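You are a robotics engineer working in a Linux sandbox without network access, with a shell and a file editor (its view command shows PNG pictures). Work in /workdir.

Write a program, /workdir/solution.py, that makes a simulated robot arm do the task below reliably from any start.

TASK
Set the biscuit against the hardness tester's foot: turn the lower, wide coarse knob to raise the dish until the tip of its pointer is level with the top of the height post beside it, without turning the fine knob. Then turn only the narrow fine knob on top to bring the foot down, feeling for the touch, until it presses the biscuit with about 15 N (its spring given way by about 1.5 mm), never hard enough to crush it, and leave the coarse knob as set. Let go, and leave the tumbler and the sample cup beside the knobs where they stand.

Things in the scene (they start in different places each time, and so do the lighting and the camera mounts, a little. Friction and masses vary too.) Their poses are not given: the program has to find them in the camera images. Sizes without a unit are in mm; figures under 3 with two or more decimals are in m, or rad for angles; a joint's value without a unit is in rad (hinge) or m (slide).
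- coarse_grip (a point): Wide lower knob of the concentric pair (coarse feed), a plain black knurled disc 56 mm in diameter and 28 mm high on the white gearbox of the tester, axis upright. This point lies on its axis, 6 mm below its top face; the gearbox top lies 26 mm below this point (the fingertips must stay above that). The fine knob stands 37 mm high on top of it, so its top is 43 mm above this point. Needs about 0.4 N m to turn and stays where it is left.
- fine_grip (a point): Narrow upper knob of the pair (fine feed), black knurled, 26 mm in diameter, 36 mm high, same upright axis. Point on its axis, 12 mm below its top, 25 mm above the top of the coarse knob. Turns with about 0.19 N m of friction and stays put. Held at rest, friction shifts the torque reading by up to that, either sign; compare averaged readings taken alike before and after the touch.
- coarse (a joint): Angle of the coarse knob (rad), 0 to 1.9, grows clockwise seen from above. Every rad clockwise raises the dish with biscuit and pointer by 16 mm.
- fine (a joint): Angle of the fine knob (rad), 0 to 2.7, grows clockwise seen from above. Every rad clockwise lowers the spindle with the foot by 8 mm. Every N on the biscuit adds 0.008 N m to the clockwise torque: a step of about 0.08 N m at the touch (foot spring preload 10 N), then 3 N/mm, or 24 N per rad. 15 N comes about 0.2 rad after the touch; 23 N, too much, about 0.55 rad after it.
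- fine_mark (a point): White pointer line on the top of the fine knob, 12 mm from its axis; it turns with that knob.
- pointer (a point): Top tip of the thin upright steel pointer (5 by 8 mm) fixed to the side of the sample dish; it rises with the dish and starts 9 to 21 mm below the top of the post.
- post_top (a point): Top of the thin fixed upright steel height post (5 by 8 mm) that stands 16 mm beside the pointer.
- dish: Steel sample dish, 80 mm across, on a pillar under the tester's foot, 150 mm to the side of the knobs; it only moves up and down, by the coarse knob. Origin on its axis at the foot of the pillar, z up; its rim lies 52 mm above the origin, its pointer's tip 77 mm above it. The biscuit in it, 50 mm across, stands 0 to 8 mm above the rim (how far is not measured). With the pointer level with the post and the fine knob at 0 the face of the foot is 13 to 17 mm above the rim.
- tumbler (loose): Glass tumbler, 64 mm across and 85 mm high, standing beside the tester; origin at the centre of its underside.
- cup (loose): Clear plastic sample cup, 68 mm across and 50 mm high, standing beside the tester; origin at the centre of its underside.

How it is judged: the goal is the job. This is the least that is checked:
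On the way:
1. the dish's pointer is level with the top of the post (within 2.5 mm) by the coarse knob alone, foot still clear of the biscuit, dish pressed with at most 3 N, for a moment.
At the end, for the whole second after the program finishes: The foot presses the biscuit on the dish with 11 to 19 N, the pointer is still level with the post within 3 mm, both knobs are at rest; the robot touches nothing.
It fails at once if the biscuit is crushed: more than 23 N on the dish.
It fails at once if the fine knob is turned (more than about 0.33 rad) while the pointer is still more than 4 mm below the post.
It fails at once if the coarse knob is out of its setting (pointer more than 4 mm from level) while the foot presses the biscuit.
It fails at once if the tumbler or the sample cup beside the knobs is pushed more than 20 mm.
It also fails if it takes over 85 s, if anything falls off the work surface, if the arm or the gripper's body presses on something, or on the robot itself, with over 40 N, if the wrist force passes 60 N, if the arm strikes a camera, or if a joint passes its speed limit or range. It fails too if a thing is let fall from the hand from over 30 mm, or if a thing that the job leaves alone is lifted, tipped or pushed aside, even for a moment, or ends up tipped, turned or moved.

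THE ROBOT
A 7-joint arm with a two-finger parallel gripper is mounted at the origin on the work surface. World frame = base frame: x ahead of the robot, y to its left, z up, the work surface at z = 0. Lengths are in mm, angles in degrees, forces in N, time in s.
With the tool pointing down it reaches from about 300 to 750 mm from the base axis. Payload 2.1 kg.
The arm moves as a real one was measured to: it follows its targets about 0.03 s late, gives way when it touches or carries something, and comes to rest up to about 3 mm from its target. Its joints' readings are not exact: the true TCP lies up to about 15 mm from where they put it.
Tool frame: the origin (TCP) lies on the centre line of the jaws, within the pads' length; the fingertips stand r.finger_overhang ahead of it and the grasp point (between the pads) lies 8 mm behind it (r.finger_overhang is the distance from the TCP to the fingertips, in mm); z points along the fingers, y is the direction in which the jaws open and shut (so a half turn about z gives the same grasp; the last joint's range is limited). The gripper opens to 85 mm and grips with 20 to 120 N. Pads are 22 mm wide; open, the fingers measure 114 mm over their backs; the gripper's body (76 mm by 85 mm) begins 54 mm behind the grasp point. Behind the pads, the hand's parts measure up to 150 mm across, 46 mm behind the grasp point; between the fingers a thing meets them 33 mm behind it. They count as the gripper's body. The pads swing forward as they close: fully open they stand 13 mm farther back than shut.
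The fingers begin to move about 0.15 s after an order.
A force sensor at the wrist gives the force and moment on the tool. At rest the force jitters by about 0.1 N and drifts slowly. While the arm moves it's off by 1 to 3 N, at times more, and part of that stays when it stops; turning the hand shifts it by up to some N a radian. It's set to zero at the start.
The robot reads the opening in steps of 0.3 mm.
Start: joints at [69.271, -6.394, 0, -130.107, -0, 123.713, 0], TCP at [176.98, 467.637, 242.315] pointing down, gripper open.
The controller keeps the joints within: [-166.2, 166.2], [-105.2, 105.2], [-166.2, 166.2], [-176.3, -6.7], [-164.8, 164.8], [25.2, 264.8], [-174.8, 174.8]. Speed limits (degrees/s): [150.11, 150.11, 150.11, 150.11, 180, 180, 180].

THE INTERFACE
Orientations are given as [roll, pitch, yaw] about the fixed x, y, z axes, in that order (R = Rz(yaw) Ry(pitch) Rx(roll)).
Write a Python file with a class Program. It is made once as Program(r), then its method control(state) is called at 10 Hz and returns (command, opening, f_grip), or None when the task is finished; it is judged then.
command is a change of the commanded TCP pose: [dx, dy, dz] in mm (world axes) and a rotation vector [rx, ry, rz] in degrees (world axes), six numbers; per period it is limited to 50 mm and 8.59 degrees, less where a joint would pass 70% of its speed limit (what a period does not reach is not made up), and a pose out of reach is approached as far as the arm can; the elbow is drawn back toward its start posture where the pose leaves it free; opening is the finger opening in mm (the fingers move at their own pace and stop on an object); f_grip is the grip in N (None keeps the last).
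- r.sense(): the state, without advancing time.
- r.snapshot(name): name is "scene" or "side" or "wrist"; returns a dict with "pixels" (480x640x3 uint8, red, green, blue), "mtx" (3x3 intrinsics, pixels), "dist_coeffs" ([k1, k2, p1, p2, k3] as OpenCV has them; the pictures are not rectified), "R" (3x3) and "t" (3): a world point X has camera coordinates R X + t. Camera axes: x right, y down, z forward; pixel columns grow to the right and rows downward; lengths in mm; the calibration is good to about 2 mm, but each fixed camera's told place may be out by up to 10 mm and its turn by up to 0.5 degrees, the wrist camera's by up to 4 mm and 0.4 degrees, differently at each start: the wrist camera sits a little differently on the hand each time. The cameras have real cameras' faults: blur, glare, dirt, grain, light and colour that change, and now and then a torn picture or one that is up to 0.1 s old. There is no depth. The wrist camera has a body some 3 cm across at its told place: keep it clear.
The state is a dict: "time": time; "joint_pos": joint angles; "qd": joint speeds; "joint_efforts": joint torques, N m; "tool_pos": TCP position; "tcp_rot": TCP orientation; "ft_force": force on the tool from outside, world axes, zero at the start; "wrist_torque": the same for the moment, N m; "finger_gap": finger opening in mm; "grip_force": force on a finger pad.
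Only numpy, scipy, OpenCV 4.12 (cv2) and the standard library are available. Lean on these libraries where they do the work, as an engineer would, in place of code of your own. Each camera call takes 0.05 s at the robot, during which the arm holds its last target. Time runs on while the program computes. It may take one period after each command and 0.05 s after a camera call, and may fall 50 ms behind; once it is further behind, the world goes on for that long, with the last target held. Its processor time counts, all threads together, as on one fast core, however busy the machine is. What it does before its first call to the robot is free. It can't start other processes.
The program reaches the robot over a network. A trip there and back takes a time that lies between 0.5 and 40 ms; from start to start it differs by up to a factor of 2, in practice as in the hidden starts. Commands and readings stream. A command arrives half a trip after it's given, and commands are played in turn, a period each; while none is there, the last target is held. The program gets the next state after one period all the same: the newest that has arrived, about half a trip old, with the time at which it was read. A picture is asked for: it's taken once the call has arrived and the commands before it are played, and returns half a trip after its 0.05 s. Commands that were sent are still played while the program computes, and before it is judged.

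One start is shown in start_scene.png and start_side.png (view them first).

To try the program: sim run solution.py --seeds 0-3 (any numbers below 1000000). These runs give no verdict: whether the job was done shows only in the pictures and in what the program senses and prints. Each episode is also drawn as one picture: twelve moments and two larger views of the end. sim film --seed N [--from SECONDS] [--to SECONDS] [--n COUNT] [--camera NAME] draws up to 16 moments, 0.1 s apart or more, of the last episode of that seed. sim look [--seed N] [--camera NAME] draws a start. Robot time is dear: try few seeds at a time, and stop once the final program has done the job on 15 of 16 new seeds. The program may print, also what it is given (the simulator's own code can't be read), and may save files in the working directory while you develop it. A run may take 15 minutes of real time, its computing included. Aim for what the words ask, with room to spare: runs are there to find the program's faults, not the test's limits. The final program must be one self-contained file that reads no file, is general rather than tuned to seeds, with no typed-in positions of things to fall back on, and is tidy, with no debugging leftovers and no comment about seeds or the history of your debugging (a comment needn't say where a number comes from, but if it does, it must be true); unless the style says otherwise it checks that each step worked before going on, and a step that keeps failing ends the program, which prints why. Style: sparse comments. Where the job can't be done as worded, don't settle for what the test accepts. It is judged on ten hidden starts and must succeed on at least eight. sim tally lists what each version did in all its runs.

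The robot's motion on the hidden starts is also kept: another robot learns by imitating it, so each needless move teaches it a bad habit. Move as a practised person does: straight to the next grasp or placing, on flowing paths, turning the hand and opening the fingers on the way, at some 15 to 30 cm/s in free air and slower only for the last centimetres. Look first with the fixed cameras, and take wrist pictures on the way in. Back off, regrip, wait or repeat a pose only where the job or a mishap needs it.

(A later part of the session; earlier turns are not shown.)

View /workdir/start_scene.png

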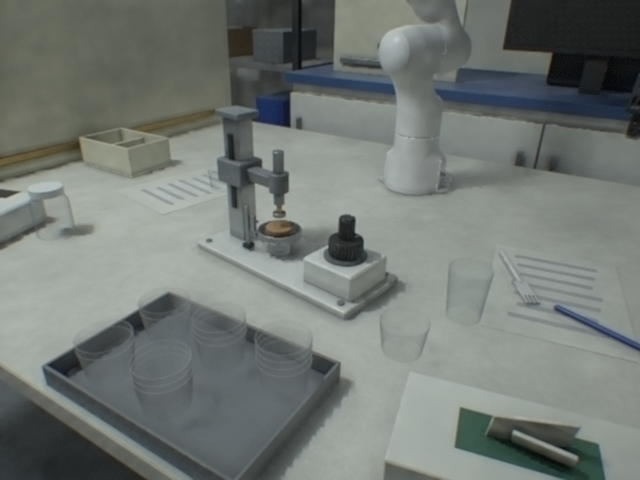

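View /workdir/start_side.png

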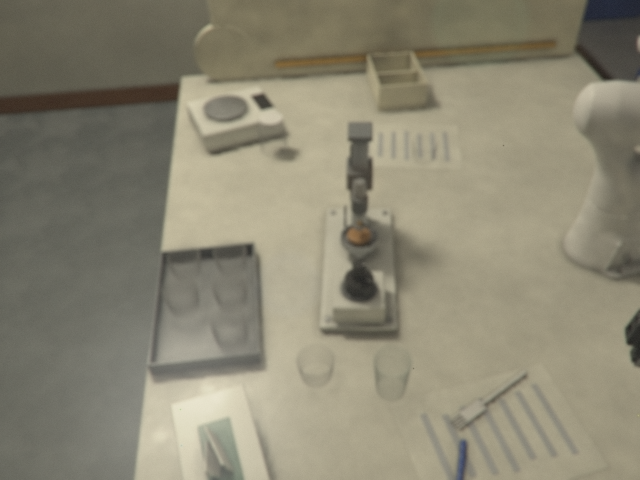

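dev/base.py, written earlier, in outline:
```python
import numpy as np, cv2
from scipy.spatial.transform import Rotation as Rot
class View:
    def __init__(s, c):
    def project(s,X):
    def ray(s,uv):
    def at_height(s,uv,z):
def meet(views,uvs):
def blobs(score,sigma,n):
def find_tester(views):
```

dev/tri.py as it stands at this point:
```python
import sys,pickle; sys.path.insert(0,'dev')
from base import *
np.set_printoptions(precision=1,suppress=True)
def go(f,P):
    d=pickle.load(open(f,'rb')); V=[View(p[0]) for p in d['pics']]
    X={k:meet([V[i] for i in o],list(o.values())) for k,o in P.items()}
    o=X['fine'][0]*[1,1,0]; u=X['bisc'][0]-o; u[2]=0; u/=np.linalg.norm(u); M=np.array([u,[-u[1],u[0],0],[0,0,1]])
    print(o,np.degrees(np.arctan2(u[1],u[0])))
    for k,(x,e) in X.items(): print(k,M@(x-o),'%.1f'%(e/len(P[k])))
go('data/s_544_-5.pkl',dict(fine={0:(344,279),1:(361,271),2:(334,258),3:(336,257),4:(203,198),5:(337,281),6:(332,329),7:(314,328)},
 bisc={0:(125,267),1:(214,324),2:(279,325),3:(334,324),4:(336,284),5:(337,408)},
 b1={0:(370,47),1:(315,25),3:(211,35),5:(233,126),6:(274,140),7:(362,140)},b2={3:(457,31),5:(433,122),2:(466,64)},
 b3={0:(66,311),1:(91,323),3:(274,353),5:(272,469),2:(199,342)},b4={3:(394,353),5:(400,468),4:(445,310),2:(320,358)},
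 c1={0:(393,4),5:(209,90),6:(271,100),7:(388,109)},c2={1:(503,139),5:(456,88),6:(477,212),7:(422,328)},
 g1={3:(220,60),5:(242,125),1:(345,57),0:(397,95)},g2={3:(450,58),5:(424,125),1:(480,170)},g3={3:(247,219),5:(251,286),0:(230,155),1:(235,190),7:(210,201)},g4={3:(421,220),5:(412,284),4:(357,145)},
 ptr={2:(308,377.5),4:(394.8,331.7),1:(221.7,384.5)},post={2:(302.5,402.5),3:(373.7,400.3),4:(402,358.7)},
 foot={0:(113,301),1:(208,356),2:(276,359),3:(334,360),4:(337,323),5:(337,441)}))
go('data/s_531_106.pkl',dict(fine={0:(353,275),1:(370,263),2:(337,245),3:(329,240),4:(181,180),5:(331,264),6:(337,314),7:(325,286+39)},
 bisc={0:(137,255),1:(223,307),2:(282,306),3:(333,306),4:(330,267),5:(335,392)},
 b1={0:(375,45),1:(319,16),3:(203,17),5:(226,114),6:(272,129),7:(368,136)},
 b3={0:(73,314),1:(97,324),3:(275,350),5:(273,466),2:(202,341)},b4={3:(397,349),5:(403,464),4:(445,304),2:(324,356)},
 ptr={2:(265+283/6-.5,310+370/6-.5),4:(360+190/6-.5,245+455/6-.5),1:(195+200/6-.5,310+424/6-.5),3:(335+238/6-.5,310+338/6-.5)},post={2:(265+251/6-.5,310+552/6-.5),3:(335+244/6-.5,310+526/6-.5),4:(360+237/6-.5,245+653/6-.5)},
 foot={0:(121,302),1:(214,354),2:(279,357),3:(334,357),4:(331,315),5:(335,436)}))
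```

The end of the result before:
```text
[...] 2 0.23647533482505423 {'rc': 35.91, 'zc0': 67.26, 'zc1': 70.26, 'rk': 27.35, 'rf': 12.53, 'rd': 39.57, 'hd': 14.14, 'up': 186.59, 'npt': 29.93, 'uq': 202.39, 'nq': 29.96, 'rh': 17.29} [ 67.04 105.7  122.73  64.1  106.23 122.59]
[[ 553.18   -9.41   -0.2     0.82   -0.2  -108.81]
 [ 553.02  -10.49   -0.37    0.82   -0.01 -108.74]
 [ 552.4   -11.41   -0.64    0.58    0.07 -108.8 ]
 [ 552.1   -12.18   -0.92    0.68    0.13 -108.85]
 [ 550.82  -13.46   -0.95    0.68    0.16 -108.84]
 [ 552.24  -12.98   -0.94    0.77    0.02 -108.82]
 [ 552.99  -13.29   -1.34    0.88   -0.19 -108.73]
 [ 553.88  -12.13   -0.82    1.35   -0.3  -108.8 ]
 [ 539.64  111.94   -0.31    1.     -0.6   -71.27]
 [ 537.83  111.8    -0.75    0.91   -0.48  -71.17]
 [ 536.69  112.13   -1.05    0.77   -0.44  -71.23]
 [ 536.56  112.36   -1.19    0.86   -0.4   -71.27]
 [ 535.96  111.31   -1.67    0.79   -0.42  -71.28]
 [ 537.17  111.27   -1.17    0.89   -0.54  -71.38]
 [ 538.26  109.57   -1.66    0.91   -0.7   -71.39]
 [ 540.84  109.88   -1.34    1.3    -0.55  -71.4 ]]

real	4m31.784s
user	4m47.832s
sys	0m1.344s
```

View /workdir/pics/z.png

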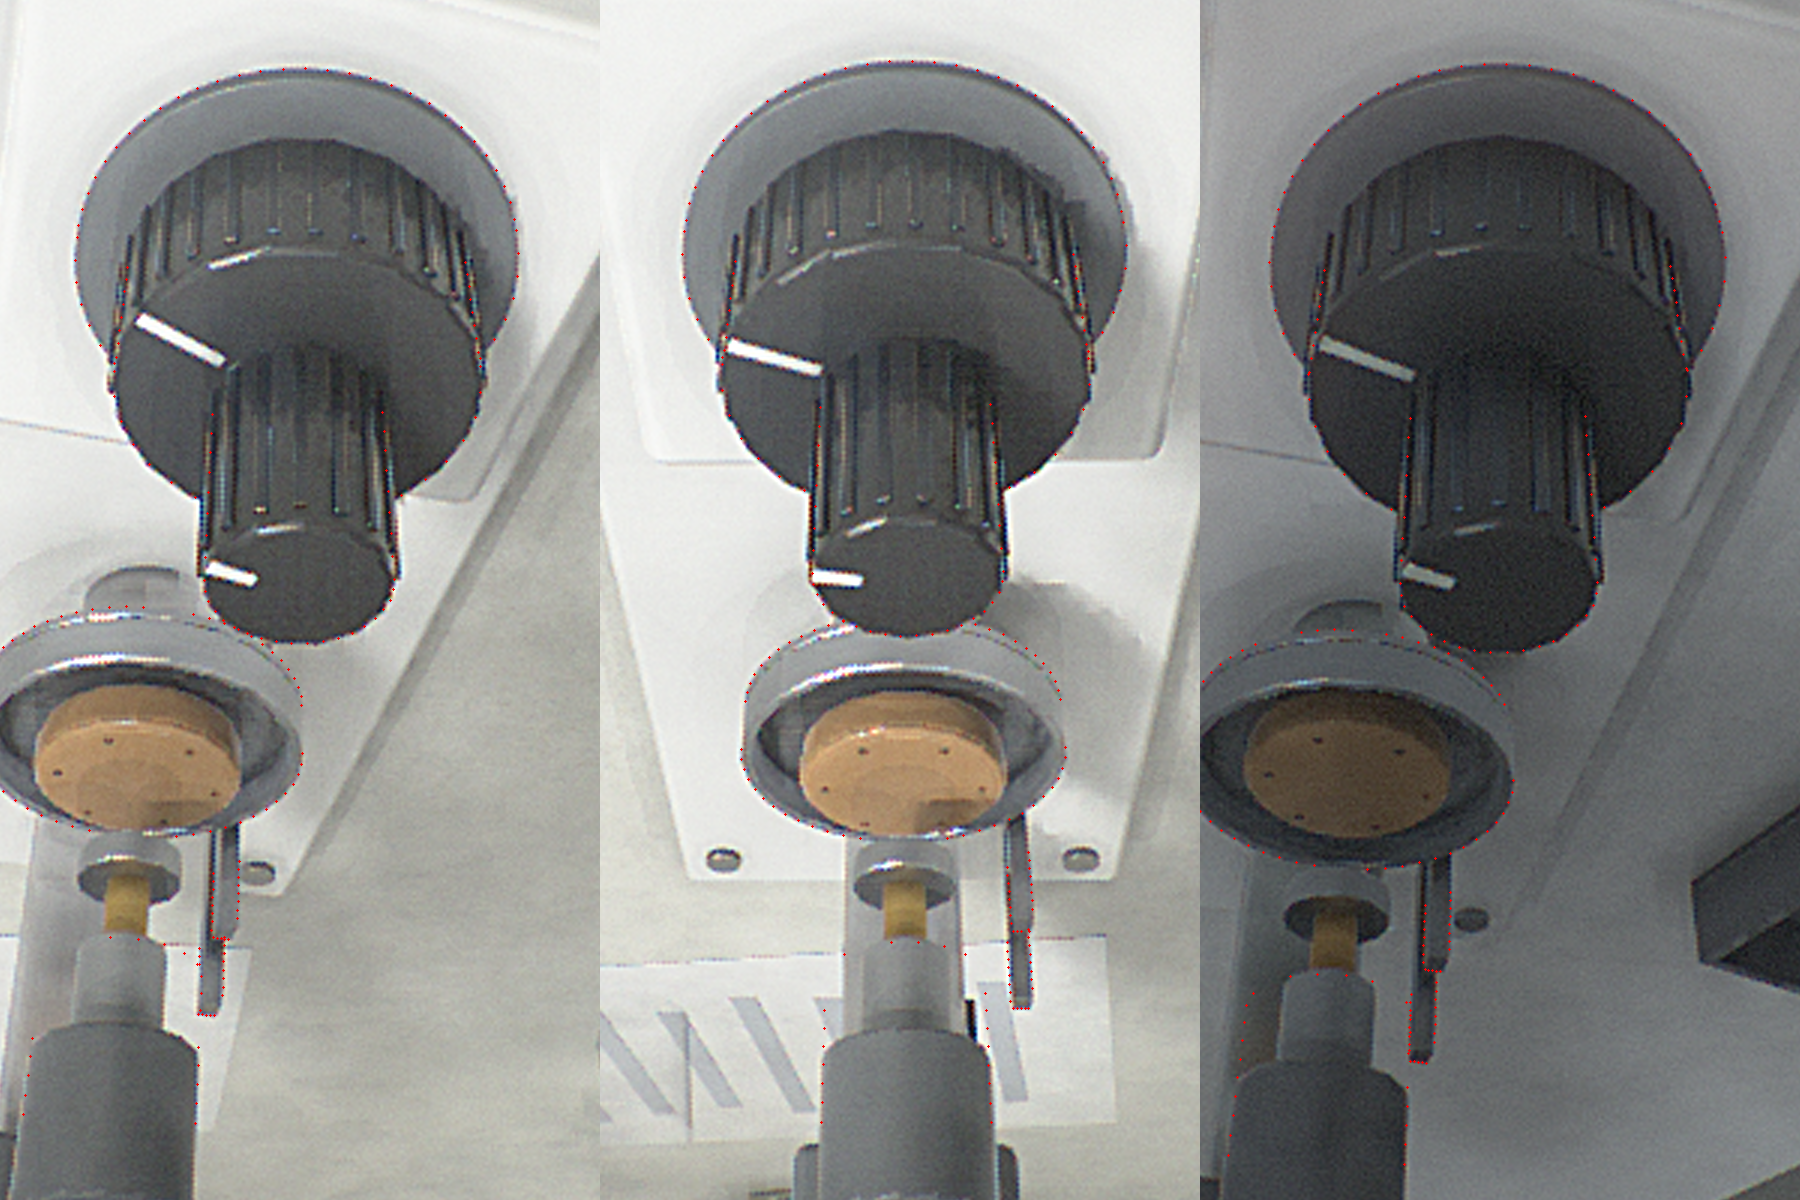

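```bash
cd /workdir; cat > dev/fing.py <<'E'
import sys,pickle,glob; sys.path.insert(0,'dev')
from base import *
np.set_printoptions(precision=2,suppress=True,linewidth=150)
rows=[]
for f in sorted(glob.glob('data/g*.pkl'))[:4]:
    d=pickle.load(open(f,'rb')); v=View(d['wrist'][0]); st=d['state']; R=Rot.from_euler('xyz',st['tcp_rot'],degrees=True).as_matrix()
    print(R.T@(v.eye-st['tool_pos']),v.R@R)
    im=cv2.resize(v.img[...,::-1],None,fx=4,fy=4,interpolation=cv2.INTER_CUBIC)
    for x in(-11,11):
        for y in(-42.7,42.7):
            for z in np.arange(-2,-40,-4):
                cv2.circle(im,tuple(np.round(v.project(R@[x,y,z]+st['tool_pos'])*4+1.5).astype(int)),2,(0,0,255),-1)
    rows.append(im[1280:1800,400:2200])
cv2.imwrite('pics/z.png',np.vstack(rows[:3]))
E
python3 dev/fing.py
```

View /workdir/pics/z.png

```text
[ -80.51   -1.41 -129.54] [[-0.   -1.   -0.  ]
 [ 0.95 -0.   -0.31]
 [ 0.31 -0.    0.95]]
[ -80.51   -1.4  -129.54] [[-0.   -1.   -0.  ]
 [ 0.95 -0.   -0.31]
 [ 0.31 -0.    0.95]]
[ -80.51   -1.38 -129.54] [[-0.   -1.   -0.  ]
 [ 0.95 -0.   -0.31]
 [ 0.31 -0.    0.95]]
[ -80.51   -1.4  -129.54] [[-0.   -1.   -0.  ]
 [ 0.95 -0.   -0.31]
 [ 0.31 -0.    0.95]]
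```

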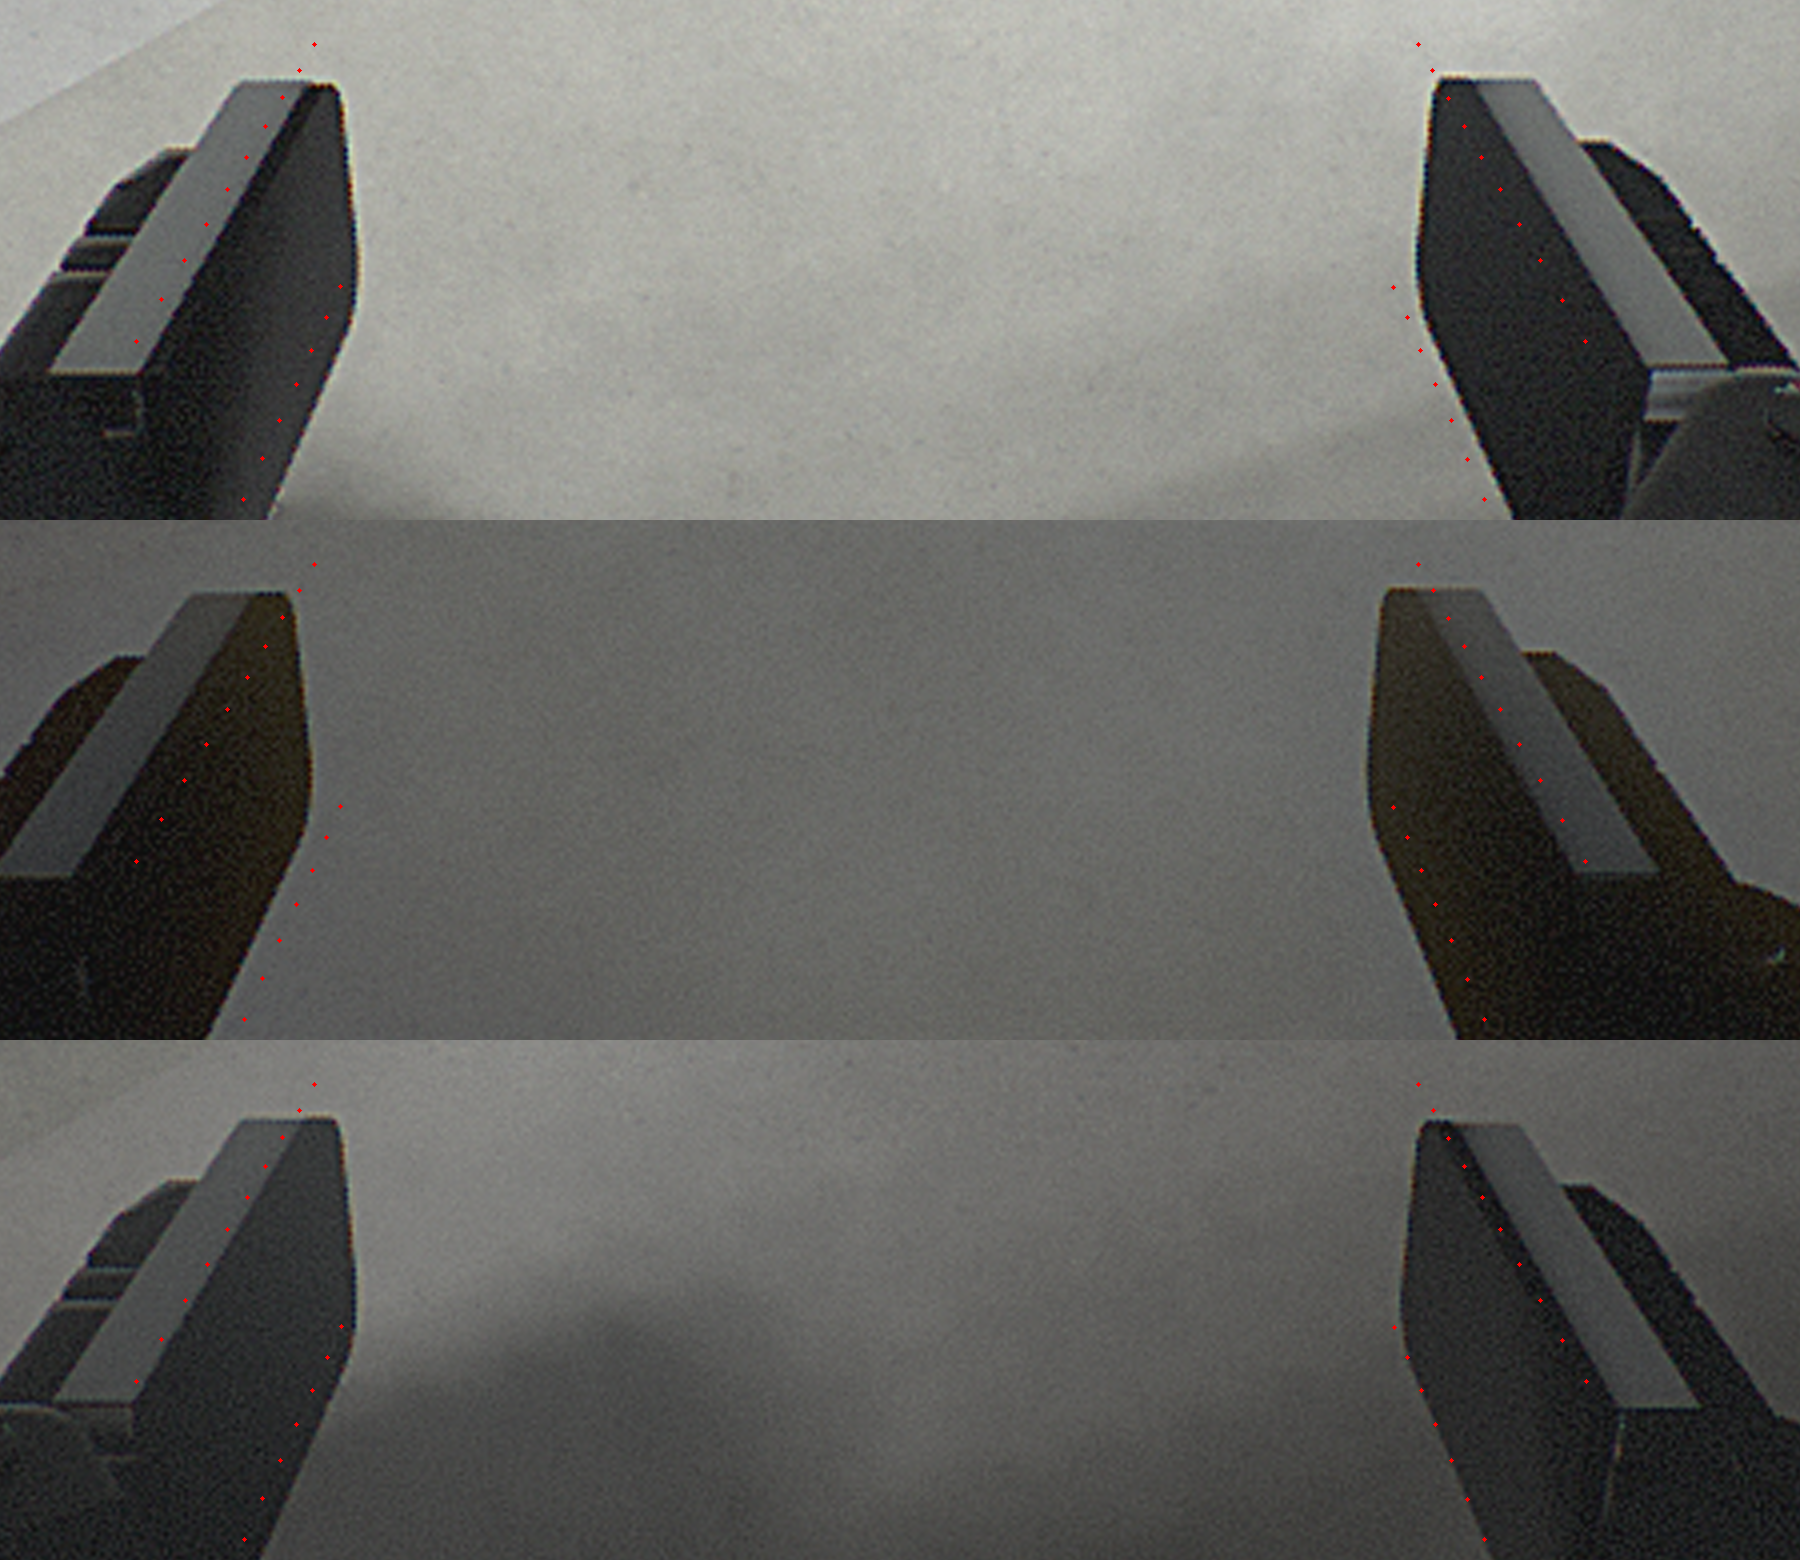

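```bash
cd /workdir; cat > solution.py <<'E'
"""Level the hardness tester's dish with the coarse knob, then load the biscuit with the fine knob."""
import cv2
import numpy as np
from scipy.interpolate import BPoly
from scipy.optimize import least_squares
from scipy.spatial.transform import Rotation

cv2.setNumThreads(1)
PERIOD = 0.1

# Shape of the tester, in mm. Its frame: origin under the knobs, x toward the dish, z up.
# Cylinders are (x, radius, bottom, top).
COLLAR = (0, 35.9, 67.3, 70.3)
COARSE = (0, 27.4, 70, 98)
FINE = (0, 12.5, 99, 135)
DISH_X, DISH_RADIUS, DISH_DEPTH = 150, 39.6, 14.1
BLADE_Y, POINTER_X, POST_X, BLADE_HALF_DEPTH = 30, 186.4, 202.4, 4
POINTER_OVER_RIM = 25
DISH_PER_RAD = 16

# Outline of an open pad in the tool frame, as the wrist camera sees it.
PAD_HALF_WIDTH, PAD_TIP_Z, PAD_BACK_TIP_Z = 11, -4.0, -4.0


class Failure(Exception):
    pass


class View:
    def __init__(self, shot, eye_shift=(0, 0, 0)):
        self.rgb = np.ascontiguousarray(shot["pixels"])
        self.K, self.dist, self.R = (np.array(shot[k], float) for k in ("mtx", "dist_coeffs", "R"))
        self.eye = -self.R.T @ shot["t"] + eye_shift
        grey = cv2.cvtColor(self.rgb, cv2.COLOR_RGB2GRAY).astype(np.float32)
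        self.light = cv2.log(cv2.GaussianBlur(grey, (0, 0), 0.8) + 15)

    def project(self, points):
        cam = (np.asarray(points, float) - self.eye) @ self.R.T
        xy = cam[..., :2] / cam[..., 2:]
        r2 = (xy ** 2).sum(-1, keepdims=True)
        k1, k2, _, _, k3 = self.dist
        return xy * (1 + r2 * (k1 + r2 * (k2 + r2 * k3))) * self.K.diagonal()[:2] + self.K[:2, 2]

    def ray(self, pixel):
        xy = cv2.undistortPoints(np.array(pixel, float).reshape(1, 1, 2), self.K, self.dist)
        ray = self.R.T @ np.append(xy, 1)
        return ray / np.linalg.norm(ray)

    def at_height(self, pixel, z):
        ray = self.ray(pixel)
        return self.eye + ray * (z - self.eye[2]) / ray[2]

    def sample(self, pixels):
        return cv2.remap(self.light, pixels.astype(np.float32), None, cv2.INTER_CUBIC,
                         borderMode=cv2.BORDER_REPLICATE)

    def orange(self):
        rgb = cv2.blur(self.rgb, (3, 3)).astype(np.float32) + 8
        return cv2.log(rgb[..., 0] / rgb[..., 2])


def blobs(score, sigma, count=12):
    """The strongest blobs of about the given size, as (pixel, strength)."""
    small = cv2.resize(score, None, fx=0.5, fy=0.5, interpolation=cv2.INTER_AREA)
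    response = cv2.GaussianBlur(small, (0, 0), sigma / 2) - cv2.GaussianBlur(small, (0, 0), sigma * 1.25)
    rows, cols = np.nonzero((response == cv2.dilate(response, np.ones((7, 7)))) & (response > 0))
    best = np.argsort(-response[rows, cols])[:count]
    return [(np.array([cols[i], rows[i]]) * 2 + 0.5, response[rows[i], cols[i]]) for i in best]


def stereo_blobs(views, scores, sigma):
    """Blobs that both views agree on, low over the table and within reach, as (point, strength)."""
    rays = [[(view.ray(pixel), strength) for pixel, strength in blobs(score, sigma)]
            for view, score in zip(views, scores)]
    found = []
    for a, strength_a in rays[0]:
        for b, strength_b in rays[1]:
            s, t = np.linalg.lstsq(np.c_[a, -b], views[1].eye - views[0].eye, rcond=None)[0]
            p, q = views[0].eye + s * a, views[1].eye + t * b
            point = (p + q) / 2
            if np.linalg.norm(p - q) < 35 and 20 < point[2] < 160 and 250 < np.hypot(*point[:2]) < 850:
                found.append((point, strength_a * strength_b))
    return found


def find_tester(views):
    """Rough tester pose from a black knob with an orange biscuit at the right distance from it."""
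    knobs = stereo_blobs(views, [-view.light for view in views], 8)
    biscuits = stereo_blobs(views, [view.orange() for view in views], 5)
    pairs = [(dark * orange, knob, biscuit - knob) for knob, dark in knobs for biscuit, orange in biscuits
             if abs(np.hypot(*(biscuit - knob)[:2]) - DISH_X) < 25]
    if not pairs:
        raise Failure("the fixed cameras do not show the knobs and the biscuit")
    _, knob, way = max(pairs, key=lambda pair: pair[0])
    return np.array([knob[0], knob[1], 0, 0, 0, np.degrees(np.arctan2(way[1], way[0]))])


def turned(pose):
    return Rotation.from_euler("xyz", pose[3:6], degrees=True).as_matrix()


def to_world(pose, points):
    return np.asarray(points, float) @ turned(pose).T + pose[:3]


def to_local(pose, points):
    return (points - pose[:3]) @ turned(pose)


def segment(a, b, count):
    """Points on an edge, each paired with a point a little farther along it."""
    along = np.linspace(0.1, 0.9, count)[:, None] + [0, 0.01]
    return np.add(a, along[..., None] * np.subtract(b, a))


def silhouette(cylinder, eye, count):
    x, radius, bottom, top = cylinder
    facing = np.arctan2(eye[1], eye[0] - x)
    half = np.arccos(min(radius / np.hypot(eye[0] - x, eye[1]), 1))

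    def arc(start, stop, z):
        angle = facing + np.linspace(start, stop, count)[:, None] + [0, 0.01]
        return np.stack([x + radius * np.cos(angle), radius * np.sin(angle), np.full_like(angle, z)], -1)

    near, far = arc(-half, half, bottom), arc(half, 2 * np.pi - half, top)
    sides = int((top - bottom) / 4)
    return np.vstack([near, segment(near[-1, 0], far[0, 0], sides), far, segment(far[-1, 0], near[0, 0], sides)])


def hidden(points, eye, cylinder):
    x, radius, bottom, top = cylinder
    way, offset = eye - points, points[:, :2] - [x, 0]
    enter = np.maximum((bottom - 1 - points[:, 2]) / way[:, 2], 0)
    leave = (top - 0.01 - points[:, 2]) / way[:, 2]
    nearest = np.clip(-(offset * way[:, :2]).sum(1) / (way[:, :2] ** 2).sum(1), enter, leave)
    return (leave > 0) & (np.linalg.norm(offset + nearest[:, None] * way[:, :2], axis=1) < radius - 0.3)


def fit_edges(view, model, guess, spread, reaches):
    """Fit model(x), the outline of something dark, to the picture. Returns x and the share of the outline found."""
    x = np.array(guess, float)
    for reach in reaches:
        place = model(x)
        ends = view.project(place(x))
        pixels, along = ends[:, 0], ends[:, 1] - ends[:, 0]
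        along /= np.linalg.norm(along, axis=1, keepdims=True)
        outward = along @ [[0, 1], [-1, 0]]
        steps = np.arange(-reach, reach + 0.1, 0.25)
        lines = pixels[:, None] + steps[:, None] * outward[:, None]
        profile = sum(view.sample(lines + k * along[:, None]) for k in (-1, 0, 1)) / 3
        slope = np.gradient(profile, 0.25, axis=1)
        peak = (slope[:, 1:-1] >= slope[:, :-2]) & (slope[:, 1:-1] >= slope[:, 2:]) & (slope[:, 1:-1] > 0.025)
        best = (peak * slope[:, 1:-1] * np.exp(-(steps[1:-1] / reach) ** 2)).argmax(1) + 1
        inside = ((pixels > 2) & (pixels < np.array(view.light.shape[::-1]) - 3)).all(1)
        seen = inside & peak.any(1)
        edge = pixels + steps[best, None] * outward

        def misfit(x):
            off = ((view.project(place(x)[:, 0]) - edge) * outward).sum(1)
            return np.r_[off[seen], 0.5 * (x - guess) / spread]

        result = least_squares(misfit, x, loss="cauchy", f_scale=max(reach / 4, 0.5), x_scale=spread, max_nfev=5)
        x = result.x
    return x, (abs(result.fun[:seen.sum()]) < 1).sum() / max(inside.sum(), 1)


def wrist_camera_error(shot, state):
    """Where the wrist camera sits, less its told place, in the tool frame; found from the open fingers."""
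    tool = np.r_[state["tool_pos"], state["tcp_rot"]]
    w, y = PAD_HALF_WIDTH, state["finger_gap"] / 2
    right = np.vstack([segment([-w, y + 7, PAD_BACK_TIP_Z], [-w, y + 1, PAD_BACK_TIP_Z], 8),
                       segment([-w + 3, y, PAD_TIP_Z], [w - 3, y, PAD_TIP_Z], 10),
                       segment([w, y, PAD_TIP_Z - 5], [w, y, PAD_TIP_Z - 25], 10)])
    outline = np.vstack([right[:, ::-1], right * [1, -1, 1]])
    error, found = fit_edges(View(shot), lambda _: lambda x: to_world(tool, outline - x),
                             np.zeros(3), np.full(3, 3.0), (22, 8, 3))
    if found < 0.6 or np.linalg.norm(error) > 8:
        raise Failure("the wrist camera does not show the fingertips")
    return error


def tester_model(view, with_dish):
    """Outline of the knobs for a pose x[:6], and of the dish for a rim height x[6]."""
    def model(x):
        eye = to_local(x, view.eye)
        solids = [COLLAR, COARSE, FINE]
        parts = [silhouette(COLLAR, eye, 30), silhouette(COARSE, eye, 16)[16:], silhouette(FINE, eye, 12)[12:]]
        if with_dish:
            parts.append(silhouette((DISH_X, DISH_RADIUS, x[6] - DISH_DEPTH, x[6]), eye, 30))
        points = np.vstack(parts)
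        points = points[~np.any([hidden(points[:, 0], eye, solid) for solid in solids], 0)]
        if not with_dish:
            return lambda y: to_world(y, points)
        rises = (points[..., :1] > DISH_X / 2) * [0, 0, 1]
        return lambda y: to_world(y, points + rises * (y[6] - x[6]))
    return model


def match_knobs(view, pose):
    """Slide the pose over the table until the knobs' outline covers the dark patch near it."""
    eye, search = to_local(pose, view.eye), 90
    outlines = [view.project(to_world(pose, silhouette(c, eye, 16)[:, 0])) for c in (COLLAR, COARSE, FINE)]
    corner = np.vstack(outlines).min(0).astype(int) - 12
    size = np.vstack(outlines).max(0).astype(int) + 12 - corner
    mask = np.zeros(size[::-1], np.float32)
    for outline, depth in zip(outlines, (0.7, 1, 1)):
        cv2.fillConvexPoly(mask, np.round(outline - corner).astype(np.int32), -depth)
    window = cv2.getRectSubPix(view.light, tuple(size + 2 * search), tuple(corner + (size - 1) / 2))
    shift = np.subtract(cv2.minMaxLoc(cv2.matchTemplate(window, mask, cv2.TM_CCOEFF_NORMED))[3], search)
    centre = to_world(pose, [0, 0, COARSE[2]])
    return pose + np.r_[view.at_height(view.project(centre) + shift, centre[2]) - centre, 0, 0, 0]


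def match_biscuit(view, pose):
    """Turn the pose toward the biscuit; returns it with a rough rim height appended."""
    expected = view.project(to_world(pose, [DISH_X, 0, COLLAR[2]]))
    near = [blob for blob in blobs(view.orange(), 14) if np.linalg.norm(blob[0] - expected) < 50]
    if not near:
        raise Failure("the wrist camera does not show the biscuit")
    line = view.eye + np.arange(150, 600, 0.5)[:, None] * view.ray(near[0][0]) - pose[:3]
    x, y, z = line[abs(np.hypot(line[:, 0], line[:, 1]) - DISH_X).argmin()]
    return np.r_[pose[:5], np.degrees(np.arctan2(y, x)), z - 2]


def post_height(view, pose, low, high):
    """Height at which the post ends: the far edge of its top face, seen against the table."""
    y, z = np.arange(-9, 9.1, 0.25), np.arange(low - 5, high + 5, 0.2)
    grid = np.stack(np.broadcast_arrays(POST_X + BLADE_HALF_DEPTH, BLADE_Y + y, z[:, None]), -1)
    patch = view.sample(view.project(to_world(pose, grid)))
    strips = cv2.blur(patch, (11, 1))
    bar = np.minimum(strips[:, :-44], strips[:, 44:]) - strips[:, 22:-22]
    bar = cv2.blur(bar, (1, 15))
    ending = (bar[:-20] - bar[20:])[15:-15, 6:-6]
    row, col = np.unravel_index(ending.argmax(), ending.shape)
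    row, col = row + 25, col + 28
    slope = np.gradient(cv2.GaussianBlur(strips, (0, 0), 1.5)[:, col])
    return z[row - 10 + slope[row - 10:row + 15].argmax()], ending.max()


def survey(view, rough):
    """Tester pose and how far the pointer stands below the post, from one slanted wrist picture."""
    guess = match_biscuit(view, match_knobs(view, rough))
    spread = np.array([10, 10, 10, 1, 1, 2, 5.0])
    x, found = fit_edges(view, tester_model(view, True), guess, spread, (14, 8, 4, 2.5))
    pointer = x[6] + POINTER_OVER_RIM
    post, contrast = post_height(view, x, pointer + 6, pointer + 24)
    return x, found, post, contrast
E
cat > dev/t2.py <<'E'
import sys,pickle,glob,time; sys.path.insert(0,'.')
import solution as S
from solution import *
np.set_printoptions(precision=2,suppress=True,linewidth=150)
E=[]
for f in sorted(glob.glob('data/g*.pkl')):
    d=pickle.load(open(f,'rb')); t=time.process_time()
    p=find_tester([View(d['scene'][0]),View(d['side'][0])]); t1=time.process_time()
    try: e=wrist_camera_error(d['wrist'][0],d['state']); E.append(e)
    except Failure as x: e=x
    print(p,e,'%.3f %.3f'%(t1-t,time.process_time()-t1))
print(np.mean(E,0))
E
python3 dev/t2.py
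```

```text
[ 543.41   -7.14    0.      0.      0.   -109.44] the wrist camera does not show the fingertips 0.095 0.036
[532.12 106.41   0.     0.     0.   -74.35] [-2.34 -2.32 -2.26] 0.085 0.031
[ 525.39   14.14    0.      0.      0.   -107.16] [-3.89  0.92 -3.56] 0.078 0.031
[486.16 -20.92   0.     0.     0.   -85.22] [-0.45  0.42 -1.31] 0.066 0.033
[564.71  82.97   0.     0.     0.   -99.19] the wrist camera does not show the fingertips 0.077 0.031
[ 576.76   36.45    0.      0.      0.   -106.61] the wrist camera does not show the fingertips 0.079 0.029
[534.57   1.24   0.     0.     0.   -95.37] [-0.65  1.54  0.13] 0.077 0.031
[576.41   6.17   0.     0.     0.   -78.95] the wrist camera does not show the fingertips 0.076 0.030
[508.3  108.67   0.     0.     0.   -78.58] [-1.85 -1.   -2.18] 0.093 0.033
[544.92 111.67   0.     0.     0.   -99.  ] [-0.79 -0.72 -1.98] 0.077 0.033
[ 576.64  -13.96    0.      0.      0.   -105.24] the wrist camera does not show the fingertips 0.076 0.032
[ 507.54   32.18    0.      0.      0.   -109.34] the wrist camera does not show the fingertips 0.071 0.028
[-1.66 -0.19 -1.86]
```

```bash
cd /workdir; cat > dev/t3.py <<'E'
import sys,pickle,glob,time; sys.path.insert(0,'.')
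from solution import *
np.set_printoptions(precision=2,suppress=True,linewidth=170)
A=[];B=[]
rows=np.arange(346,440,8)
for f in sorted(glob.glob('data/g*.pkl')):
    d=pickle.load(open(f,'rb')); v=View(d['wrist'][0]); st=d['state']; tool=np.r_[st['tool_pos'],st['tcp_rot']]
    L=cv2.blur(v.light,(1,3)); g=np.gradient(L,axis=1)
    def sub(p):
        i=p.argmax(); return i+.5*(p[i-1]-p[i+1])/(p[i-1]-2*p[i]+p[i+1])
    gy=np.gradient(cv2.blur(v.light,(5,1)),axis=0)
    l=150+sub(g[365,150:230]); r=410+sub(-g[365,410:490])
    tl=315+sub(-gy[315:360,int(l)-16]); tr=315+sub(-gy[315:360,int(r)+16]); top=(tl+tr)/2
    rr=[int(round(top))+k for k in range(6,100,8)]
    ll=[140+sub(g[k,140:230]) for k in rr]; r2=[410+sub(-g[k,410:500]) for k in rr]
    A.append(np.r_[top,np.array(rr),(np.array(r2)-ll)/2]); print('%.1f %.1f'%(tl,tr),(np.array(r2)+ll)[::3]/2,(np.array(r2)-ll)[::2])
m=np.median(A,0); mm=np.mean(A,0); print(m[0],mm[0]); n=len(rr); eye=to_local(tool,v.eye); c=v.project(to_world(tool,[0,0,-10]))[0]
def ray(p): return v.ray(p)@turned(tool)
for k in range(n):
    d=ray((c+m[1+n+k],mm[1+k])); print(eye+d*(-42.7-eye[1])/d[1])
d=ray((c+150,mm[0])); print(eye+d*(-11-eye[0])/d[0])
E
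python3 dev/t3.py
```

```text
339.8 339.4 [321.25 321.17 321.59 321.85] [272.89 269.26 265.98 266.64 277.71 291.73]
337.9 337.0 [308.81 309.11 309.24 308.69] [271.88 268.39 265.19 265.33 275.99 290.33]
339.3 340.5 [319.36 319.21 319.16 318.8 ] [268.71 307.2  262.09 263.07 274.39 288.36]
333.2 333.5 [317.54 317.71 317.81 317.93] [275.31 271.71 268.49 268.24 278.96 293.41]
320.0 321.9 [320.66 320.72 320.43 320.19] [270.61 266.93 263.78 264.06 275.13 289.8 ]
325.1 324.8 [317.61 317.86 318.   318.1 ] [266.98 263.59 260.38 261.15 272.04 286.75]
336.9 336.1 [321.29 321.24 321.54 321.79] [276.86 273.28 270.03 270.43 280.79 295.23]
333.5 333.4 [322.64 322.65 322.47 322.63] [273.38 270.07 266.52 266.73 277.34 291.57]
335.5 336.6 [312.98 312.97 313.04 312.27] [272.38 269.05 265.88 266.11 277.27 291.52]
333.4 333.1 [313.86 314.1  314.3  314.04] [273.9  270.17 266.86 266.74 277.42 291.74]
336.7 335.4 [309.59 309.78 310.   309.51] [267.34 264.15 260.87 261.99 273.15 287.16]
350.1 339.5 [321.49 321.28 321.15 320.94] [266.76 311.31 260.53 264.94 278.37 292.32]
336.03382793813944 334.6951397017565
[ -6.97 -42.7   -1.05]
[ -4.07 -42.7   -0.96]
[ -1.46 -42.7   -1.43]
[  1.71 -42.7   -1.04]
[  4.71 -42.7   -0.98]
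[  7.5  -42.7   -1.29]
[  9.54 -42.7   -2.7 ]
[ 10.36 -42.7   -5.73]
[ 10.32 -42.7   -9.75]
[ 10.21 -42.7  -13.67]
[ 10.17 -42.7  -17.3 ]
[ 10.07 -42.7  -20.84]
[-11.   -45.65  -4.51]
```

```bash
cd /workdir; python3 - <<'E'
s=open('solution.py').read()
s=s.replace("PAD_HALF_WIDTH, PAD_TIP_Z, PAD_BACK_TIP_Z = 11, -4.0, -4.0","PAD_HALF_WIDTH, PAD_TIP_Z, PAD_CORNER_Z = 10.3, -1.1, -3.6")
a=s.index("    right = np.vstack([segment([-w"); b=s.index("    if found < 0.6 or")
s=s[:a]+'''    right = np.vstack([segment([-w, y + 6, PAD_CORNER_Z], [-w, y + 1, PAD_CORNER_Z], 8),
                       segment([-w + 3, y, PAD_TIP_Z], [w - 3, y, PAD_TIP_Z], 10),
                       segment([w, y, PAD_TIP_Z - 5], [w, y, PAD_TIP_Z - 22], 10)])
    outline = np.vstack([right[:, ::-1], right * [1, -1, 1]])
    view = View(shot)
    pixels, _, outward = edge_frames(view, to_world(tool, outline))
    trials = np.mgrid[-6:6.1:0.75, -6:6.1:0.75, -3:3.1:3].reshape(3, -1).T
    pixels = view.project(to_world(tool, outline[:, 0] - trials[:, None]))
    contrast = view.sample(pixels + 3 * outward) - view.sample(pixels - 3 * outward)
    guess = trials[np.minimum(contrast, 0.4).sum(1).argmax()]
    error, found = fit_edges(view, lambda _: lambda x: to_world(tool, outline - x), guess, np.full(3, 3.0), (6, 3))
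'''+s[b:]
s=s.replace("    pixels, _, outward = edge_frames(view, to_world(tool, outline))","    outward = edge_frames(view, to_world(tool, outline))[2]")
a=s.index("        ends = view.project(place(x))"); b=s.index("        steps = np.arange(-reach")
s=s[:a]+"        pixels, along, outward = edge_frames(view, place(x))\n"+s[b:]
s=s.replace("def fit_edges(",'''def edge_frames(view, outline):
    ends = view.project(outline)
    along = ends[:, 1] - ends[:, 0]
    along /= np.linalg.norm(along, axis=1, keepdims=True)
    return ends[:, 0], along, along[:, ::-1] * [-1, 1]


def fit_edges(''')
open('solution.py','w').write(s)
E
python3 dev/t2.py
cat > dev/t4.py <<'E'
import sys,pickle,glob,time; sys.path.insert(0,'.')
from solution import *
np.set_printoptions(precision=2,suppress=True,linewidth=150)
for f,g in (('data/s_544_-5.pkl','data/g00.pkl'),('data/s_531_106.pkl','data/g01.pkl')):
    d=pickle.load(open(f,'rb')); g=pickle.load(open(g,'rb')); e=wrist_camera_error(g['wrist'][0],g['state']); p=find_tester([View(v) for v in d['V']]); print(e,p)
    for sh,st in d['pics']:
        t=time.process_time(); v=View(sh,turned(np.r_[st['tool_pos'],st['tcp_rot']])@e)
        try: print(*survey(v,p),'%.3f'%(time.process_time()-t))
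        except Failure as x: print(x)
E
python3 dev/t4.py
```

```text
[ 543.41   -7.14    0.      0.      0.   -109.44] [-1.17  1.69  0.77] 0.071 0.029
[532.12 106.41   0.     0.     0.   -74.35] [-0.88 -2.27 -0.04] 0.058 0.026
[ 525.39   14.14    0.      0.      0.   -107.16] [-2.36  0.88 -1.27] 0.075 0.033
[486.16 -20.92   0.     0.     0.   -85.22] [1.25 0.53 1.17] 0.070 0.033
[564.71  82.97   0.     0.     0.   -99.19] [ 3.44  1.31 -2.26] 0.061 0.027
[ 576.76   36.45    0.      0.      0.   -106.61] [ 1.51  0.54 -3.67] 0.052 0.028
[534.57   1.24   0.     0.     0.   -95.37] [0.76 1.66 2.3 ] 0.059 0.025
[576.41   6.17   0.     0.     0.   -78.95] [0.78 1.97 0.28] 0.054 0.027
[508.3  108.67   0.     0.     0.   -78.58] [-0.19 -1.1   0.21] 0.060 0.024
[544.92 111.67   0.     0.     0.   -99.  ] [ 0.83 -0.67  0.36] 0.053 0.027
[ 576.64  -13.96    0.      0.      0.   -105.24] [-1.63 -2.06 -2.05] 0.068 0.024
[ 507.54   32.18    0.      0.      0.   -109.34] [-2.43  1.53 -1.58] 0.049 0.025
[-0.01  0.33 -0.48]
[-1.17  1.69  0.77] [ 543.41   -7.14    0.      0.      0.   -109.44]
[ 551.47  -10.37   -1.58    0.73   -0.3  -108.83   66.82] 0.6987951807228916 96.81534246327703 0.057047687 0.152
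[ 550.51  -10.47   -2.04    0.08   -0.2  -108.84   66.95] 0.7228915662650602 99.34921811230225 0.1865199 0.148
[ 550.75  -10.72   -2.06    0.58    0.06 -108.83   67.05] 0.8493975903614458 111.44706766491932 0.7363571 0.138
[ 551.69  -10.85   -2.44    1.41    0.57 -108.93   68.68] 0.8113207547169812 106.87753129711955 0.6211562 0.140
[ 551.27  -12.39   -3.      1.97    0.27 -108.99   68.64] 0.7650602409638554 106.03537790321545 1.5502245 0.135
[ 551.57  -12.39   -1.55    1.57   -0.56 -108.81   65.03] 0.7048192771084337 100.82954866931455 0.15964009 0.149
[ 551.28  -12.56   -1.74    1.14   -0.26 -109.8    66.54] 0.6418918918918919 116.3385593590447 0.01022075 0.135
[ 552.08  -13.     -2.16    1.25   -0.24 -108.83   67.82] 0.8333333333333334 102.62144613929263 0.46516597 0.135
[-0.88 -2.27 -0.04] [532.12 106.41   0.     0.     0.   -74.35]
[538.79 115.2   -0.82   1.07   0.19 -71.31  66.66] 0.7831325301204819 108.85866966203281 0.047286414 0.133
[538.82 113.08  -1.08   0.84  -1.36 -71.2   61.01] 0.7168674698795181 93.80544717692803 0.09927788 0.135
[538.2  114.19  -1.68   0.76  -0.23 -71.26  64.89] 0.8012048192771084 106.89331502142352 0.61147976 0.131
[537.66 113.73  -1.8    0.18  -0.17 -71.19  64.64] 0.7329192546583851 107.43704019214971 0.651825 0.116
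[537.9  112.25  -1.91   0.51  -0.16 -71.32  64.83] 0.7025316455696202 107.23006535671128 1.1010048 0.141
[538.98 112.48  -1.39   0.72  -0.66 -71.34  63.67] 0.6964285714285714 100.26914780891543 0.16384481 0.131
[539.21 112.05  -2.23   0.91  -0.45 -71.43  65.31] 0.7933333333333333 99.50966903302724 0.10946894 0.136
[539.84 112.13  -1.91   1.28  -0.53 -71.46  65.05] 0.81875 105.64960133494239 0.45029953 0.129
```

```bash
cd /workdir; python3 - <<'E'
s=open('solution.py').read()
s=s[:s.index("def survey(")]+'''def survey(view, rough):
    """Tester pose and how far the pointer stands below the post, from one slanted wrist picture."""
    guess = match_biscuit(view, match_knobs(view, rough))
    spread = np.array([10, 10, 10, 1, 1, 2, 5.0])
    x, found = fit_edges(view, tester_model(view, True), guess, spread, (14, 8, 4, 2.5))
    pointer = x[6] + POINTER_OVER_RIM
    post, contrast = post_height(view, x, pointer + 6, pointer + 24)
    print(x.round(2), found, post, contrast)
    return x[:6], post - pointer


def refine_knobs(view, pose):
    spread = np.array([3, 3, 3, 0.3, 0.3, 0.1])
    pose, found = fit_edges(view, tester_model(view, False), pose, spread, (14, 6, 3))
    if found < 0.5:
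        raise Failure("the wrist camera does not show the knobs between the fingers")
    return pose


def hand_rotation(yaw, tilt):
    return Rotation.from_euler("xyz", [180, -tilt, yaw], degrees=True)


class Program:
    """Hand poses are [x, y, z, yaw, tilt]. Each step is a generator of commands."""

    def __init__(self, r):
        self.r = r
        self.state = r.sense()
        self.target = np.r_[self.state["tool_pos"], self.state["tcp_rot"][2], 0]
        self.opening, self.grip = 85, 60
        self.steps = self.run()

    def control(self, state):
        self.state = state
        return next(self.steps, None)

    def command(self, pose):
        turn = hand_rotation(*pose[3:]) * hand_rotation(*self.target[3:]).inv()
        change = np.r_[pose[:3] - self.target[:3], turn.as_rotvec(degrees=True)]
        self.target = np.array(pose)
        return change, self.opening, self.grip

    def hold(self, periods):
        for _ in range(periods):
            yield self.command(self.target)

    def glide(self, *controls, speed=280, spin=85, ramps=(4, 5)):
        """Follow a Bezier curve from the present target, easing in and out."""
        path = BPoly(np.array([self.target, *controls])[:, None], [0, 1])(np.linspace(0, 1, 100))
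        moves = np.diff(path, axis=0)
        cost = np.maximum(np.linalg.norm(moves[:, :3], axis=1) / speed, np.linalg.norm(moves[:, 3:], axis=1) / spin)
        clock = np.r_[0, cost.cumsum()]
        count = int(np.ceil(max(clock[-1] / PERIOD + sum(ramps) / 2, sum(ramps) * 0.7)))
        tick = np.arange(count) + 0.5
        pace = np.sin(np.pi / 2 * np.minimum(1, np.minimum(tick / ramps[0], tick[::-1] / ramps[1]))) ** 2
        for moment in pace.cumsum() / pace.sum() * clock[-1]:
            yield self.command(np.array([np.interp(moment, clock, column) for column in path.T]))

    def wrist_view(self):
        shot = self.r.snapshot("wrist")
        return View(shot, hand_rotation(*self.target[3:]).apply(self.camera_error))

    def run(self):
        try:
            yield from self.job()
        except Failure as failure:
            print("Stopped:", failure)

    def job(self):
        rough = find_tester([View(self.r.snapshot(name)) for name in ("scene", "side")])
        self.camera_error = wrist_camera_error(self.r.snapshot("wrist"), self.state)
        look = np.r_[to_world(rough, [-40, 0, 175]), rough[5] + 8, 30]
        yield from self.glide(look)
        yield from self.hold(1)
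        tester, gap = survey(self.wrist_view(), rough)
        self.gap = gap
        bearing = np.degrees(np.arctan2(tester[1], tester[0]))
        grasp = np.r_[to_world(tester, [0, 0, 91]), bearing - 55, 0]
        yield from self.glide(grasp + [0, 0, 75, 0, 0], grasp + [0, 0, 50, 0, 0], grasp, speed=160, ramps=(3, 6))
        yield from self.hold(1)
        tester = refine_knobs(self.wrist_view(), tester)
        self.state = self.r.sense()
        shift = to_world(tester, [0, 0, 91]) - self.state["tool_pos"]
        print("gap", gap, "shift", shift, self.camera_error)
        self.opening = 45
        yield from self.glide(self.target + np.r_[shift, 0, 0], ramps=(2, 2))
        yield from self.hold(8)
        self.wrist_view()
        yield from self.glide(self.target - [0, 0, 0, np.degrees(gap / DISH_PER_RAD), 0], spin=40)
        yield from self.hold(3)
        self.wrist_view()
        self.opening = 72
        yield from self.hold(5)
        grasp = np.r_[self.target[:2], self.target[2] + 28, bearing - 20, 0]
        yield from self.glide(grasp)
        self.opening = 15
        yield from self.hold(12)
        self.wrist_view()
        torques = []
        for i in range(70):
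            yield self.command(self.target - [0, 0, 0, 2, 0])
            torques.append(self.state["wrist_torque"][2])
            if np.linalg.norm(self.state["ft_force"]) > 35:
                break
            if i > 15 and min(torques[-2:]) > np.median(torques[6:15]) + 0.05:
                break
        for i in range(3):
            yield self.command(self.target - [0, 0, 0, 2, 0])
        yield from self.hold(5)
        self.wrist_view()
        self.opening = 50
        yield from self.hold(6)
        yield from self.glide(self.target + [0, 0, 50, 0, 0])
'''
open('solution.py','w').write(s)
E
cat > dev/wrap.py <<'E'

import pickle as _pk
_Base=Program
class _R:
    def __init__(s,r,o): s._r=r; s.o=o; s.finger_overhang=r.finger_overhang
    def sense(s): return s._r.sense()
    def snapshot(s,n):
        p=s._r.snapshot(n); s.o.pics.append((n,p,s._r.sense(),len(s.o.log),getattr(s.o,'target',None))); return p
class Program(_Base):
    def __init__(s,r):
        s.pics=[];s.log=[];s.extra=None;s.n_end=None
        super().__init__(_R(r,s))
    def control(s,st):
        if s.extra is None:
            c=super().control(st)
            if c is None: s.extra=s.check(); s.n_end=len(s.log); print('end at %.1f'%st['time'])
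        if s.extra is not None: s.state=st; c=next(s.extra,None)
        s.log.append((st,s.target.copy(),s.opening))
        if c is None: _pk.dump(dict(pics=s.pics,log=s.log,n_end=s.n_end,err=getattr(s,'camera_error',None),gap=getattr(s,'gap',None)),open('data/r_%s_%d.pkl'%(TAG,round(abs(s.pics[0][1]['t'][0])*1000)%100000),'wb'))
        return c
    def check(s):
        if not CHECK: return
        s.opening=85
        p=find_tester([View(s.pics[0][1]),View(s.pics[1][1])])
        yield from s.glide(np.r_[to_world(p,[0,0,185]),p[5]+45,15])
        yield from s.glide(np.r_[to_world(p,[15,20,165]),p[5]+12,48])
        yield from s.hold(2)
        s.r.snapshot('wrist'); s.r.snapshot('scene')
E
cat > dev/go.sh <<'E'
#!/bin/bash
# tag check seeds
cd /workdir; (cat solution.py; echo "TAG='$1'; CHECK=$2"; cat dev/wrap.py) > dev/run.py; sim run dev/run.py --seeds $3
E
chmod +x dev/go.sh; dev/go.sh a 1 0-1
```

```text
seed 0: ran (18.79 s)
  peaks (forces smoothed over 0.04 s; joint_speed as a share of its limit): {'wrist_N': 8.28, 'joint_speed': 0.69}
  printed:
    [ 5.5165e+02 -1.0580e+01 -2.0400e+00  1.1700e+00  2.5000e-01 -1.0887e+02
      6.7260e+01] 0.8954248366013072 105.86061007709606 0.5297994
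    gap 13.600000000000179 shift [-0.17632059 -1.63547925 -1.04204323] [-1.146759    1.70096525  0.7927006 ]
    end at 15.5
seed 1: ran (21.67 s)
  peaks (forces smoothed over 0.04 s; joint_speed as a share of its limit): {'wrist_N': 11.93, 'joint_speed': 0.74}
  printed:
    [ 5.3915e+02  1.1526e+02 -1.6800e+00  1.4800e+00 -1.0000e-02 -7.1310e+01
      6.4980e+01] 0.7532467532467533 106.7756076493783 0.64076287
    gap 16.800000000000225 shift [ 0.42864467 -1.67917628 -0.38760589] [-0.85979167 -2.2754635  -0.00689385]
    end at 17.7
seed 0 drawn, picture: /workdir/pics/film_16_0.png
seed 1 drawn, picture: /workdir/pics/film_16_1.png
2 run
```

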